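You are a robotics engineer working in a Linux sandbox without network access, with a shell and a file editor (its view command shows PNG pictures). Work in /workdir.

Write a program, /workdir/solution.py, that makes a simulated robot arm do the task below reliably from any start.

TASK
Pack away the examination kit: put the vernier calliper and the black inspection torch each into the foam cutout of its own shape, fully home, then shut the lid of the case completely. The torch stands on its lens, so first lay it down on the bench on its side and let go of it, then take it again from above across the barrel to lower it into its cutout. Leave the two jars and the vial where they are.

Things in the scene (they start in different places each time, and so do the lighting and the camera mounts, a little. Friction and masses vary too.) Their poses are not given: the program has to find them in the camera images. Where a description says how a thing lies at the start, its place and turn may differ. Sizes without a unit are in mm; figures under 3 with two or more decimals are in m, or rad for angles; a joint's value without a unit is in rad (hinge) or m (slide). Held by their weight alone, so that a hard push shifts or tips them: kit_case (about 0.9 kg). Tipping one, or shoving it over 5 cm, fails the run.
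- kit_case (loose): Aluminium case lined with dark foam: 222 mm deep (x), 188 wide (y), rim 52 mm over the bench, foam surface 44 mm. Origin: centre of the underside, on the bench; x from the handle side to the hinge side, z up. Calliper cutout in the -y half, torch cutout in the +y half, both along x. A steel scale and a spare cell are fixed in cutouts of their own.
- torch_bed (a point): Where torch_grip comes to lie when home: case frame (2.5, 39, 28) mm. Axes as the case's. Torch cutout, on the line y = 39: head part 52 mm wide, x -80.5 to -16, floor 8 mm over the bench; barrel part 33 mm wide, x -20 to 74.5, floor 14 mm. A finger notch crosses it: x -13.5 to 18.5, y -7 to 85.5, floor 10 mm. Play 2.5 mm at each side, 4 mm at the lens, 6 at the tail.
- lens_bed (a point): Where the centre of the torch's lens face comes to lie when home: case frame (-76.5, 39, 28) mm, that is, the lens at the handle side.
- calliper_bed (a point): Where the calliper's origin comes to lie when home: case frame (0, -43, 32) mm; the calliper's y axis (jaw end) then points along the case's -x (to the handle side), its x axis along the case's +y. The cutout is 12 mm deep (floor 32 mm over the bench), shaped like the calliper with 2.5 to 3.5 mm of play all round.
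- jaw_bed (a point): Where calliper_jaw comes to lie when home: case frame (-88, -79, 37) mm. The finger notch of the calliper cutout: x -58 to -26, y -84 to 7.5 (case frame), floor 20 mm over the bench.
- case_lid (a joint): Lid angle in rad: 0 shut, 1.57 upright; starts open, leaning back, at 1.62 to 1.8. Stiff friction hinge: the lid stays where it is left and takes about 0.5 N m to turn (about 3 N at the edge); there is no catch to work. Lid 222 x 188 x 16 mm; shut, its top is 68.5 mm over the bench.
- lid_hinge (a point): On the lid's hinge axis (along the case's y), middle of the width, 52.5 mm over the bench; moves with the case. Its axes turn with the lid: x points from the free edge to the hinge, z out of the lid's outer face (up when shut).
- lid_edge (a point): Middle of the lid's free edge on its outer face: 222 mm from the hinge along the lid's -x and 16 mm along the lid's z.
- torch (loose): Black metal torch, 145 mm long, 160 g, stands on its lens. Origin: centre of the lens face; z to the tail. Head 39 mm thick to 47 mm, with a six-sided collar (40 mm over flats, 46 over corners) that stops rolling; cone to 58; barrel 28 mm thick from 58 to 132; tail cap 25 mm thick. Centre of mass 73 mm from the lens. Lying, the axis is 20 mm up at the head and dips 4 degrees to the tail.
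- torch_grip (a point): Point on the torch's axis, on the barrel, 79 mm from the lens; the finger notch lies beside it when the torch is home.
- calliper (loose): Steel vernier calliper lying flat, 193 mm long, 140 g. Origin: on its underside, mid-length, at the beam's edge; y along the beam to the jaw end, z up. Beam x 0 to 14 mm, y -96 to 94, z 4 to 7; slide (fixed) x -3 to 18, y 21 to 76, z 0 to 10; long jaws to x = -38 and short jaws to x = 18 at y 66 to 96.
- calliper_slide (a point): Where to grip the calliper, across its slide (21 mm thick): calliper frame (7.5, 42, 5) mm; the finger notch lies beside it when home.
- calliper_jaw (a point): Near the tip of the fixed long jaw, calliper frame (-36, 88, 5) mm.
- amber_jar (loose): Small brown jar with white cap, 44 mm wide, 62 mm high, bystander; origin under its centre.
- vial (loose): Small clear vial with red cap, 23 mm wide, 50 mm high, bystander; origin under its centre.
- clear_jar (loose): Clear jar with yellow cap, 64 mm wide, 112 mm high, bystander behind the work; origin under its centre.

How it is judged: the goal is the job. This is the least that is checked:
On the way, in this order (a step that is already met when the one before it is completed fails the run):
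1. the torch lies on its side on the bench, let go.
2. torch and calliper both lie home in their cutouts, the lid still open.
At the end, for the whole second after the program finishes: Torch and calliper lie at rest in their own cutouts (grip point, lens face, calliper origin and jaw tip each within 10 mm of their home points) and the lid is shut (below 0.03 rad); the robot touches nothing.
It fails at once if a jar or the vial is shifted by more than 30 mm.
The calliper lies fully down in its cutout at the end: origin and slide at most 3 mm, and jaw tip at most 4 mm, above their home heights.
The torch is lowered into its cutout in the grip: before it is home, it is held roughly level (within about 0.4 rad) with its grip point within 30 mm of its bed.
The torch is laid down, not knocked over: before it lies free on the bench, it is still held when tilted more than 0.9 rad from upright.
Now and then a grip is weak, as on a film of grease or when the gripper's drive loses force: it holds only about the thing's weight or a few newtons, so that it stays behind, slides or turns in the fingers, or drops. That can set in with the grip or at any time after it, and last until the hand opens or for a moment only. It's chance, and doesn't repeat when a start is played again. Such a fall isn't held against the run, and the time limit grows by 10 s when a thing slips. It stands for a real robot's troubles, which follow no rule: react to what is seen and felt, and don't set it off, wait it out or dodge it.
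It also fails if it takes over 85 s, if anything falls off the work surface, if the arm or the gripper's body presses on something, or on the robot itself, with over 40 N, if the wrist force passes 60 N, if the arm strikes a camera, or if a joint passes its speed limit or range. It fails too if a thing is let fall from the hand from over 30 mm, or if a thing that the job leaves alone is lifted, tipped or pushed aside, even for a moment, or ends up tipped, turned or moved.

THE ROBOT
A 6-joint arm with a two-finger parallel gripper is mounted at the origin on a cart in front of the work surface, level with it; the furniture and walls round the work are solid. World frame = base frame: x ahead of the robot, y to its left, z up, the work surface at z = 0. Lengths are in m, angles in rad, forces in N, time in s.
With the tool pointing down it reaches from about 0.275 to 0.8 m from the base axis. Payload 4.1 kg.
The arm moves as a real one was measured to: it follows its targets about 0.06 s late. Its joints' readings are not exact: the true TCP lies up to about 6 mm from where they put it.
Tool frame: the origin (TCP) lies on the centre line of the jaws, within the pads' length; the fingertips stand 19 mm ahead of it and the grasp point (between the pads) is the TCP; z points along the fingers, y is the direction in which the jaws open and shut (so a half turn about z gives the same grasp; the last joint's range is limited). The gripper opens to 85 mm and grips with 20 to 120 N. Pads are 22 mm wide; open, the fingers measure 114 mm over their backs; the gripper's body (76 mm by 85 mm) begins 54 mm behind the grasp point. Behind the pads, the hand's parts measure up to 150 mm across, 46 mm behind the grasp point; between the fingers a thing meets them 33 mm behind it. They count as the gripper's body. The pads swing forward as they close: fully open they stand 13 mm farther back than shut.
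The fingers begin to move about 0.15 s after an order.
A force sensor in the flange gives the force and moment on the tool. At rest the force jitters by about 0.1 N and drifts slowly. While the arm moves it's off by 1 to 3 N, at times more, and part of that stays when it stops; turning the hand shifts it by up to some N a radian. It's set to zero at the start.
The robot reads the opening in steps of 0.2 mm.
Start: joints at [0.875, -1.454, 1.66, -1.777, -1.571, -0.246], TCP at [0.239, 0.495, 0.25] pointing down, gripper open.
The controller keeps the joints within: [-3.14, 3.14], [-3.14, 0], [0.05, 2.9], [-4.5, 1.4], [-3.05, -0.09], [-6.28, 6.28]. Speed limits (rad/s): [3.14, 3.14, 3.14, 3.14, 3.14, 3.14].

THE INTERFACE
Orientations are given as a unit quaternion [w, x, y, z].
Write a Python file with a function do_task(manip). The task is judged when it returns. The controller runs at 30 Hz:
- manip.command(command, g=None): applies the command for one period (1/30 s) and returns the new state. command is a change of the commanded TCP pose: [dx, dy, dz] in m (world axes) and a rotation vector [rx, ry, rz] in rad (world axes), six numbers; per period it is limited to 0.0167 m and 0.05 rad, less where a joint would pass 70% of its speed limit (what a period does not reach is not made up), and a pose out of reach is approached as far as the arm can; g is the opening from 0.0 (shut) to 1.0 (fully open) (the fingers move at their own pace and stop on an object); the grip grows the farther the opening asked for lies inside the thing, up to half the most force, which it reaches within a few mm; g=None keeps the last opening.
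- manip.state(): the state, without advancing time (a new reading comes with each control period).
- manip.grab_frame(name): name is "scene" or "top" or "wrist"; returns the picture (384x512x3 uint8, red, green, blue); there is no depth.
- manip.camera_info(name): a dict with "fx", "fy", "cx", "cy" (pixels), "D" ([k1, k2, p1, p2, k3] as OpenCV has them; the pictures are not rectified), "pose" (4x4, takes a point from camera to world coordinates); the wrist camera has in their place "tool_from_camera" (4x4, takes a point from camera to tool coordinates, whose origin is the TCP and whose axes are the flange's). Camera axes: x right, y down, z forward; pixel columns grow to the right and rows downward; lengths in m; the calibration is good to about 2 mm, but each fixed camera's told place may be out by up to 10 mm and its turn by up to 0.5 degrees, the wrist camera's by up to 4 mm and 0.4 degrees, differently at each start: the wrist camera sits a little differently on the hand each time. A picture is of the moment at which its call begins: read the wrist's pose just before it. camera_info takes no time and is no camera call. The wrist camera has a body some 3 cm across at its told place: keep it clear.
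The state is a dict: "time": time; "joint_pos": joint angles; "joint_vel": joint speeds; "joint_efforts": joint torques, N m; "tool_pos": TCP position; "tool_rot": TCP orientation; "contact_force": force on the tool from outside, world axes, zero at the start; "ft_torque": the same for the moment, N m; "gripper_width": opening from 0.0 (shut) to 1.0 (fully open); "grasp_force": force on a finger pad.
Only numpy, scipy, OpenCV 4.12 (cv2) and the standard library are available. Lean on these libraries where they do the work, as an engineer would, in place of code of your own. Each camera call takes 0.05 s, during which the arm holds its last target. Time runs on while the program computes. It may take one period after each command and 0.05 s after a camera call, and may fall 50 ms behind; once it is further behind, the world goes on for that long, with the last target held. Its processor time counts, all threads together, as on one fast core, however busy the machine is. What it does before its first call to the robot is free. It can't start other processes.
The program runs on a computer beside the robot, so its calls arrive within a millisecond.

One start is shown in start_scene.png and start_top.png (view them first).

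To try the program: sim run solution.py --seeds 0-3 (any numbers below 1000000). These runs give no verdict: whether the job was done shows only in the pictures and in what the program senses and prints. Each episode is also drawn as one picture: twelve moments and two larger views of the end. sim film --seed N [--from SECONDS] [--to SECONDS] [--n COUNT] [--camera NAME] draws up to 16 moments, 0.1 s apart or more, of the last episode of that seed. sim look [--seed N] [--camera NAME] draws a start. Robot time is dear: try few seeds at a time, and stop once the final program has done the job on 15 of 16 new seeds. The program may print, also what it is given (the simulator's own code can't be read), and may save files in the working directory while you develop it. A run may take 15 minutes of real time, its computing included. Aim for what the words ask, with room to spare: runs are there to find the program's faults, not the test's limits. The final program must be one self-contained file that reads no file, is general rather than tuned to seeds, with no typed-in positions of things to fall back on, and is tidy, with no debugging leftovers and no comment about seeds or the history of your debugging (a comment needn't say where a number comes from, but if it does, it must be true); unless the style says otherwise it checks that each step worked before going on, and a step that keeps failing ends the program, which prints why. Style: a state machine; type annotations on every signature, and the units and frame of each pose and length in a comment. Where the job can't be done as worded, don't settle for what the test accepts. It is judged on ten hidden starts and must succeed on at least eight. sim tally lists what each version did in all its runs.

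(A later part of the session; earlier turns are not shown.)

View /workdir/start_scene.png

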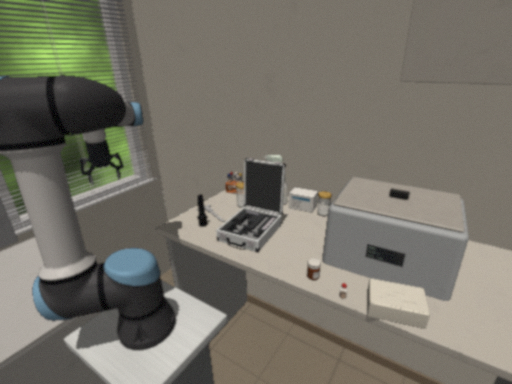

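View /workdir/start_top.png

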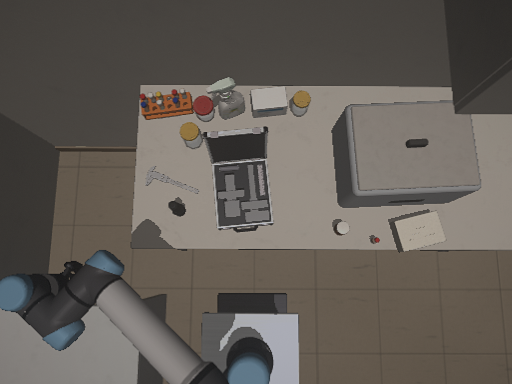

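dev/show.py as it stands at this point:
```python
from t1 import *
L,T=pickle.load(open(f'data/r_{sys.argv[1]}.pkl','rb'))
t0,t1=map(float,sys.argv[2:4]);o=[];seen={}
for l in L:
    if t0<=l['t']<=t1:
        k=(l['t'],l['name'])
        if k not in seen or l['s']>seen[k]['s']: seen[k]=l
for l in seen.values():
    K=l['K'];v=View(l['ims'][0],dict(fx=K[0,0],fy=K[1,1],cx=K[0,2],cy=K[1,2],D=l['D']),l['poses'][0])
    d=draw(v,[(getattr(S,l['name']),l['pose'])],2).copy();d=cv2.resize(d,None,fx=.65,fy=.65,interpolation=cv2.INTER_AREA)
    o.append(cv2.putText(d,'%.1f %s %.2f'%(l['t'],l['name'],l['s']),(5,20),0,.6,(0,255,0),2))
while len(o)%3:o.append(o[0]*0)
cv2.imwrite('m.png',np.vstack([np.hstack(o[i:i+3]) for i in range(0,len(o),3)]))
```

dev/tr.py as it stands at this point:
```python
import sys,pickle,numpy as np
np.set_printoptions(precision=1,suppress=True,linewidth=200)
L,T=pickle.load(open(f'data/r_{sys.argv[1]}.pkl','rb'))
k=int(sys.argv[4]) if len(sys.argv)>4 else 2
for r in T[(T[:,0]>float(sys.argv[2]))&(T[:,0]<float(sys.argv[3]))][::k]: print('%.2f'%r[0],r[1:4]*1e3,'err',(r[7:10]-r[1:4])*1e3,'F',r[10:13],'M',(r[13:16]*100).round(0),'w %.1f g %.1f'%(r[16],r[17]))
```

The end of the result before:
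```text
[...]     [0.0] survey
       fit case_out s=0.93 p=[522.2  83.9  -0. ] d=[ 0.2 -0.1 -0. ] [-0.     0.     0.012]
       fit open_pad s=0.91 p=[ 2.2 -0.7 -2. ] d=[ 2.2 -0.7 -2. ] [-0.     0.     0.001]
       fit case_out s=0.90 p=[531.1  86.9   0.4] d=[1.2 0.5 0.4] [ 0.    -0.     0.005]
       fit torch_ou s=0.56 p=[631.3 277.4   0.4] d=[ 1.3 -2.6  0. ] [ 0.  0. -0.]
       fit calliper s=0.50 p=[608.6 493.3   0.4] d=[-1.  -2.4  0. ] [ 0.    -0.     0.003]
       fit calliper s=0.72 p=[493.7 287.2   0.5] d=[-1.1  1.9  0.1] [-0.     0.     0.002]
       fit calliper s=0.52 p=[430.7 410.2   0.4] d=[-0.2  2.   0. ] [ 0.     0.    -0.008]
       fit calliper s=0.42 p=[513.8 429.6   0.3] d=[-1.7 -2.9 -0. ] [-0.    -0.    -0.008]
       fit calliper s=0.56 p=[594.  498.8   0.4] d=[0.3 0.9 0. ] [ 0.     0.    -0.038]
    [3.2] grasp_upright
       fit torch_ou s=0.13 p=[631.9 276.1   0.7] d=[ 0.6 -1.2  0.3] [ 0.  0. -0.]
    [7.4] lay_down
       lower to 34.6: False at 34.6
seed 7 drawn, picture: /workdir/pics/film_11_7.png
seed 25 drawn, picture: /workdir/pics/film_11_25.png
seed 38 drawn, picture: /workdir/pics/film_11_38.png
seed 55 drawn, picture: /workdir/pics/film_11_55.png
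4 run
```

```bash
cd /workdir; python3 dev/show.py 20906 0 4; cp m.png a.png; python3 dev/show.py 84151 3 8; cp m.png b.png; python3 dev/show.py 6627 5 13; python3 -c "
import cv2,numpy as np
cv2.imwrite('m.png',np.vstack([cv2.imread('a.png')[-499:],cv2.imread('b.png')[:998],cv2.imread('m.png')[:499]]))"; python3 dev/tr.py 3515 32.3 33.4 2;echo; python3 dev/tr.py 6627 38.5 40.7 2; echo; python3 dev/tr.py 6627 44.5 45 2;echo; python3 dev/tr.py 6627 48.5 51 3; echo; python3 dev/tr.py 6627 6.8 11.3 4
```

View /workdir/m.png

View /workdir/pics/film_11_38.png

View /workdir/pics/film_11_55.png

```text
32.33 [656.1 -82.7 266.6] err [ 4.2  1.  -0.4] F [ 3.4 -0.1 -1.9] M [ 14. -54.   0.] w 0.0 g 1.1
32.39 [650.2 -84.  266.8] err [ 4.3  1.  -0.3] F [ 2.5  0.6 -1.3] M [ 10. -40.  -1.] w 0.0 g 0.8
32.46 [644.4 -85.2 266.8] err [ 4.2  1.  -0.1] F [ 3.   0.7 -1.2] M [ 10. -45.  -1.] w 0.0 g 0.9
32.52 [638.5 -86.5 266.7] err [ 4.2  1.  -0. ] F [ 2.5  0.7 -0.7] M [ 10. -44.  -2.] w 0.0 g 0.9
32.59 [632.7 -87.7 266.4] err [4.3 0.9 0.2] F [2.2 0.6 1.6] M [ 12. -54.   1.] w 0.0 g 1.1
32.66 [626.8 -89.  265.9] err [4.4 0.9 0.6] F [3.3 0.6 3.3] M [ 12. -58.  -1.] w 0.0 g 1.3
32.73 [621.  -90.2 265.2] err [4.4 0.9 0.9] F [3.8 0.4 2.9] M [ 13. -57.  -1.] w 0.0 g 1.3
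32.79 [615.2 -91.4 264.3] err [4.4 0.9 1. ] F [3.6 0.5 3.7] M [ 14. -57.  -3.] w 0.0 g 1.3
32.86 [609.4 -92.7 263.3] err [4.4 0.9 1.1] F [3.2 0.4 3. ] M [ 12. -58.  -2.] w 0.0 g 1.3
32.92 [603.7 -93.9 262. ] err [4.3 0.9 1.3] F [2.9 0.3 2.7] M [ 12. -57.   0.] w 0.0 g 1.3
32.99 [598.  -95.1 260.6] err [4.3 0.9 1.4] F [3.5 0.6 2.6] M [ 12. -57.   1.] w 0.0 g 1.3
33.06 [592.3 -96.3 259. ] err [4.3 0.9 1.5] F [3.5 0.1 2.7] M [ 11. -60.  -0.] w 0.0 g 1.3
33.12 [586.7 -97.5 257.3] err [4.3 0.9 1.7] F [3.5 0.3 3.8] M [ 11. -69.   1.] w 0.0 g 1.4
33.19 [581.2 -98.7 255.3] err [4.2 0.9 1.8] F [3.5 0.9 2.8] M [ 13. -61.   0.] w 0.0 g 1.3
33.26 [575.7 -99.8 253.2] err [4.3 0.8 2. ] F [ 4.6  0.9 16.5] M [ 17. -76.   0.] w -0.0 g 1.6
33.33 [575.7 -99.8 253.2] err [ 0.1 -0.3  1.8] F [ 1.1  1.  24.1] M [ 38. -37.   0.] w -0.0 g 2.9
33.39 [581.2 -98.7 255.3] err [-4.  -0.8 -0.8] F [-0.2 -0.  -0.6] M [-1. 13. -1.] w 0.0 g 0.0

38.52 [702.7 104.7 262.3] err [0.8 0.2 3.3] F [1.4 1.2 0.3] M [ 9. -9.  3.] w 0.0 g 0.0
38.58 [699.8 103.7 259.4] err [2.1 0.7 1.7] F [ 1.4  1.5 -0.4] M [  6. -12.   5.] w 0.0 g 0.0
38.65 [695.  102.1 258.4] err [3.4 1.1 0.3] F [ 1.   0.9 -0.9] M [ 8. -9.  4.] w 0.0 g 0.0
38.72 [689.5 100.3 258.3] err [ 4.   1.3 -0.3] F [ 0.8  1.3 -0.1] M [ 5. -5.  5.] w 0.0 g 0.0
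38.78 [683.8  98.4 258.8] err [ 4.   1.3 -0.6] F [4.9 3.4 0.3] M [  47. -111.    5.] w 0.0 g 2.2
38.85 [678.3  96.6 259.8] err [ 4.2  1.4 -0.5] F [3.6 1.9 1.4] M [ 27. -77.   3.] w 0.0 g 1.6
38.92 [672.8  94.7 261.2] err [ 4.   1.4 -1. ] F [ 2.7  1.8 -2.1] M [ 21. -54.   4.] w 0.0 g 1.1
38.98 [667.2  92.9 262.6] err [ 4.   1.4 -1.2] F [ 2.5  2.5 -2.2] M [ 19. -50.   6.] w 0.0 g 1.0
39.05 [661.7  91.1 263.9] err [ 4.   1.4 -1. ] F [ 2.5  1.9 -2.3] M [ 19. -52.   3.] w 0.0 g 1.0
39.12 [656.1  89.2 264.9] err [ 4.   1.4 -0.9] F [ 2.7  2.6 -1.8] M [ 20. -49.   5.] w 0.0 g 1.0
39.18 [650.4  87.3 265.8] err [ 4.1  1.4 -0.7] F [ 2.4  2.5 -1.7] M [ 23. -51.   4.] w 0.0 g 1.0
39.25 [644.8  85.5 266.5] err [ 4.1  1.4 -0.6] F [ 2.   2.4 -1.8] M [ 21. -53.   4.] w 0.0 g 1.0
39.32 [639.1  83.6 267. ] err [ 4.1  1.4 -0.5] F [ 2.5  2.6 -1.8] M [ 22. -50.   7.] w 0.0 g 1.0
39.38 [633.4  81.7 267.3] err [ 4.1  1.4 -0.4] F [ 2.6  1.5 -1.4] M [ 20. -50.   6.] w 0.0 g 1.0
39.45 [627.7  79.8 267.4] err [ 4.1  1.4 -0.2] F [ 2.2  2.1 -1.7] M [ 22. -51.   5.] w 0.0 g 1.0
39.52 [622.   77.9 267.4] err [ 4.1  1.4 -0.1] F [ 1.9  1.6 -1.9] M [ 21. -50.   6.] w 0.0 g 0.9
39.58 [616.3  76.1 267.2] err [4.1 1.4 0.1] F [ 2.1  1.9 -0.9] M [ 22. -52.   7.] w 0.0 g 1.0
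39.65 [610.7  74.2 266.8] err [4.2 1.4 0.3] F [2.6 2.  1.3] M [ 23. -60.   4.] w 0.0 g 1.2
39.72 [605.   72.3 266.2] err [4.3 1.4 0.7] F [2.7 1.9 3.1] M [ 27. -65.   4.] w -0.0 g 1.4
39.78 [599.4  70.4 265.4] err [4.3 1.4 1. ] F [3.4 1.6 2.5] M [ 26. -65.   4.] w 0.0 g 1.4
39.85 [593.7  68.6 264.4] err [4.3 1.4 1.1] F [3.7 1.8 2.8] M [ 25. -66.   5.] w 0.0 g 1.4
39.92 [588.2  66.7 263.3] err [4.2 1.4 1.2] F [3.1 1.9 2.5] M [ 28. -67.   3.] w 0.0 g 1.4
39.98 [582.6  64.9 262. ] err [4.2 1.4 1.4] F [3.2 2.7 2.8] M [ 26. -64.   6.] w -0.0 g 1.4
40.05 [577.1  63.1 260.5] err [4.2 1.3 1.5] F [4.1 2.8 2.3] M [ 28. -65.   7.] w -0.0 g 1.4
40.12 [571.6  61.3 258.8] err [4.2 1.3 1.6] F [3.7 2.2 3.1] M [ 25. -66.   4.] w 0.0 g 1.4
40.18 [566.2  59.5 256.9] err [4.1 1.3 1.7] F [2.3 2.7 2.7] M [ 29. -65.   6.] w -0.0 g 1.4
40.25 [560.9  57.7 254.9] err [4.1 1.3 1.8] F [3.4 2.2 2.7] M [ 25. -65.   4.] w -0.0 g 1.4
40.32 [555.6  55.9 252.7] err [4.  1.3 2. ] F [3.3 2.  2.4] M [ 25. -63.   3.] w -0.0 g 1.4
40.38 [550.3  54.2 250.3] err [4.  1.3 2.1] F [3.5 2.5 2.5] M [ 23. -62.   7.] w -0.0 g 1.4
40.45 [545.2  52.5 247.8] err [4.  1.3 2.2] F [3.3 1.9 2.3] M [ 24. -64.   5.] w -0.0 g 1.4
40.52 [540.1  50.8 245.1] err [4.  1.2 2.4] F [ 7.2  3.7 20.7] M [  52. -138.    4.] w -0.0 g 0.8
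40.58 [545.2  52.5 247.8] err [-2.5 -1.  -0. ] F [-1.2  0.9  5.8] M [-5. 29.  4.] w -0.0 g 0.1
40.65 [550.3  54.2 250.3] err [-3.9 -1.3 -1.4] F [-0.6  1.6 -0.3] M [4. 0. 4.] w 0.0 g 0.0

44.52 [555.6  55.9 252.7] err [3.8 1.2 1.6] F [0.7 1.3 0.2] M [ 5. -1.  4.] w 0.0 g 0.0
44.58 [550.3  54.2 250.3] err [3.7 1.2 1.7] F [0.5 1.9 0.5] M [ 6. -3.  5.] w 0.0 g 0.0
44.65 [545.2  52.5 247.8] err [3.7 1.2 1.8] F [0.9 1.9 0.4] M [ 5. -3.  6.] w 0.0 g 0.0
44.72 [540.1  50.8 245.1] err [3.6 1.2 2. ] F [ 1.5  1.3 -0.4] M [  8. -29.   7.] w 0.0 g 0.0
44.78 [535.1  49.2 242.2] err [4.2 1.2 2.8] F [ 5.6  3.5 21.3] M [  43. -100.   10.] w -0.0 g 0.0
44.85 [535.1  49.2 242.2] err [-0.1 -0.3  1.1] F [-0.5  1.1 -1. ] M [ 0. -3.  5.] w -0.0 g 0.0
44.92 [540.1  50.8 245.1] err [-3.9 -1.1 -1.9] F [-0.6  1.9 -0.8] M [2. 8. 5.] w 0.0 g 0.0
44.98 [545.2  52.5 247.8] err [-3.8 -1.2 -1.8] F [ 0.   1.2 -0.3] M [3. 0. 5.] w 0.0 g 0.0

48.52 [579.8  64.  261.2] err [4.  1.3 1. ] F [0.6 1.5 0.3] M [ 4. -4.  4.] w 0.0 g 0.0
48.62 [571.6  61.3 258.8] err [3.9 1.3 1.2] F [0.4 1.4 0.2] M [ 2. -2.  6.] w 0.0 g 0.0
48.72 [563.5  58.6 255.9] err [3.8 1.2 1.4] F [ 0.5  1.6 -0.1] M [ 4. -3.  6.] w 0.0 g 0.0
48.82 [555.6  55.9 252.7] err [3.8 1.2 1.6] F [ 0.6  1.2 -0.4] M [ 3. -2.  6.] w 0.0 g 0.0
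48.92 [547.7  53.4 249.1] err [3.7 1.2 1.8] F [ 0.8  1.7 -0.1] M [ 6. -1.  6.] w 0.0 g 0.0
49.02 [540.1  50.8 245.1] err [3.6 1.2 1.9] F [ 0.9  1.4 -0.3] M [ 5. -2.  5.] w 0.0 g 0.0
49.12 [532.6  48.3 240.7] err [3.5 1.1 2.1] F [0.8 0.7 0.1] M [ 4. -4.  4.] w 0.0 g 0.0
49.22 [525.4  45.9 236. ] err [3.6 1.2 2.4] F [1.9 1.7 0.8] M [ 15. -40.  10.] w 0.0 g 0.0
49.32 [518.3  43.6 231. ] err [3.5 1.1 2.5] F [6.  1.4 6. ] M [  10. -101.    6.] w -0.0 g 0.0
49.42 [511.5  41.3 225.6] err [3.6 1.1 3.1] F [ 1.7  4.4 19.4] M [39. -5. -5.] w 0.0 g 0.0
49.52 [504.9  39.2 219.8] err [3.4 1.  3.4] F [ 2.   1.2 -0.4] M [ 13. -21.   8.] w 0.0 g 0.0
49.62 [498.6  37.1 213.8] err [3. 1. 3.] F [1.2 1.7 1.1] M [  9. -20.   6.] w 0.0 g 0.0
49.72 [492.5  35.1 207.5] err [2.9 0.9 3.1] F [3.8 3.2 2.2] M [ 22. -55.  12.] w 0.0 g 0.0
49.82 [486.7  33.1 200.8] err [2.8 0.9 3.2] F [ 0.8  1.1 -0.3] M [ 6. -4.  4.] w 0.0 g 0.0
49.92 [481.2  31.3 193.9] err [2.6 0.9 3.3] F [1.  1.6 0.5] M [  9. -13.   7.] w 0.0 g 0.0
50.02 [476.1  29.6 186.8] err [2.5 0.8 3.5] F [0.4 1.7 0.8] M [  8. -13.   6.] w 0.0 g 0.0
50.12 [471.2  28.  179.4] err [2.4 0.7 3.7] F [4.4 1.1 8. ] M [-16. -66.  12.] w 0.0 g 0.0
50.22 [466.7  26.5 171.8] err [2.5 0.6 4.2] F [2.9 1.9 6.4] M [ -8. -22.  10.] w 0.0 g 0.0
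50.32 [462.5  25.1 163.9] err [2.7 0.4 4.7] F [ 4.3  0.9 19.7] M [-22.  -5.  14.] w 0.0 g 0.0

6.83 [444.6 316.3  89.5] err [ 0.  -0.   0.1] F [-1.8  1.3  2.2] M [ 40. 101. -18.] w 25.8 g 58.7
6.97 [444.6 316.3  92.4] err [-0.1 -0.1 -2.1] F [-0.3  1.5 -2.7] M [106. 145.   5.] w 25.8 g 58.9
7.10 [446.1 315.7 105.1] err [-1.2  0.4 -5.6] F [-1.2  2.1 -2.7] M [110. 147.   6.] w 25.8 g 58.9
7.23 [455.5 312.  113.3] err [-4.5  2.  -2.5] F [-1.9  3.5 -1.4] M [ 93. 136.   7.] w 25.8 g 58.9
7.37 [469.7 306.6 115.3] err [-5.5  2.1 -1.1] F [-0.7  1.5 -0.3] M [ 62. 126.   3.] w 25.8 g 59.0
7.50 [484.3 301.2 114.9] err [-5.4  1.9 -0. ] F [-0.1  0.8 -0.2] M [ 39. 107.   4.] w 25.8 g 59.0
7.63 [499.1 295.9 112.8] err [-5.4  1.8  0.8] F [-0.2  1.2 -0.9] M [19. 85.  6.] w 25.8 g 59.0
7.77 [514.  290.9 108.6] err [-5.4  1.7  1.5] F [ 1.1  1.7 -2.2] M [ 6. 60.  6.] w 25.8 g 59.0
7.90 [529.  286.  102.6] err [-5.3  1.5  2.4] F [ 2.4  0.5 -1. ] M [-3. 30.  5.] w 25.8 g 59.0
8.03 [544.  281.4  94.8] err [-5.2  1.4  2.9] F [ 0.9  1.7 -1.8] M [-2.  0.  7.] w 25.8 g 59.0
8.17 [558.9 277.1  85.5] err [-5.1  1.3  3.6] F [ 0.9  0.8 -1.4] M [  9. -29.   5.] w 25.8 g 59.0
8.30 [573.8 272.9  74.9] err [-5.1  1.3  4. ] F [ 1.7  1.4 -1.3] M [ 22. -58.   6.] w 25.8 g 59.0
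8.43 [588.4 268.9  63.2] err [-4.9  1.2  4.4] F [ 0.7  1.3 -1.4] M [ 42. -83.   7.] w 25.8 g 59.0
8.57 [599.7 265.9  53.6] err [-3.   0.8  2.4] F [ 1.6  2.9 -3.4] M [  76. -114.    6.] w 25.8 g 59.0
8.70 [602.4 265.2  51.4] err [-0.3  0.3 -0.8] F [ 1.2  2.6 -2.3] M [  87. -111.    5.] w 25.8 g 59.0
8.83 [602.4 265.2  51.4] err [-0.1  0.1 -0.5] F [ 0.3  2.1 -2.2] M [ 79. -98.   4.] w 25.8 g 59.0
8.97 [602.4 265.2  48.7] err [0.  0.  0.9] F [ 0.6  2.1 -2.3] M [ 79. -97.   2.] w 25.8 g 59.0
9.10 [602.4 265.2  46. ] err [-0.  -0.   0.8] F [ 0.6  1.9 -2. ] M [  81. -101.    1.] w 25.8 g 59.0
9.23 [602.4 265.2  43.4] err [-0.1  0.   0.8] F [ 1.   2.2 -2.3] M [  82. -100.    2.] w 25.8 g 59.0
9.37 [602.4 265.2  40.7] err [-0.   0.   0.8] F [ 0.8  2.  -2.2] M [ 80. -99.   3.] w 25.8 g 59.0
9.50 [602.4 265.2  38. ] err [-0.  -0.   0.8] F [ 0.9  2.1 -1.9] M [  82. -101.    2.] w 25.8 g 59.0
9.63 [602.4 265.2  35.4] err [-0.   0.   0.8] F [ 1.   1.7 -1.8] M [ 78. -99.   4.] w 25.8 g 59.0
9.77 [602.4 265.2  34. ] err [ 0.  -0.   0.4] F [ 0.8  1.7 -1.9] M [  81. -101.    3.] w 25.8 g 59.0
9.90 [602.4 265.2  32.7] err [0.3 0.1 1.2] F [ 0.6  1.9 -2. ] M [  81. -101.    3.] w 25.8 g 58.9
10.03 [602.4 265.2  31.3] err [0.6 0.3 2.1] F [ 0.6  2.1 -0.6] M [ 64. -73.   0.] w 25.6 g 58.9
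10.17 [602.4 265.2  30. ] err [0.8 0.4 3. ] F [-0.6  1.2  1.5] M [ 29. -26.  -4.] w 25.6 g 58.8
10.30 [602.4 265.2  32.9] err [0.4 0.2 0.6] F [ 1.4  2.2 -0.3] M [ 67. -89.   7.] w 25.6 g 59.4
10.43 [602.4 265.2  32.9] err [0.2 0.1 0.5] F [ 0.4  2.  -0.7] M [ 65. -76.  -0.] w 31.5 g 0.0
10.57 [602.4 265.2  32.9] err [0.2 0.1 0.5] F [ 0.7  2.1 -0.6] M [ 65. -78.   1.] w 51.1 g 0.0
10.70 [602.4 265.2  32.9] err [0.2 0.1 0.5] F [ 0.8  2.  -0.6] M [ 64. -79.   1.] w 60.0 g 0.0
10.83 [602.4 265.2  33.7] err [ 0.2  0.1 -0.2] F [ 0.7  1.8 -1. ] M [ 66. -79.   2.] w 60.0 g 0.0
10.97 [602.4 265.2  49.6] err [-0.4 -0.1 -8.4] F [ 0.7  1.8 -2.7] M [ 74. -90.   1.] w 60.0 g 0.0
11.10 [602.4 265.2  70.4] err [ 0.1  0.  -5.6] F [0.5 1.6 0.8] M [ 56. -70.   2.] w 60.0 g 0.0
11.23 [602.4 265.2  72.9] err [0.2 0.1 0.5] F [ 0.8  1.7 -0.4] M [ 60. -75.   2.] w 60.0 g 0.0
```

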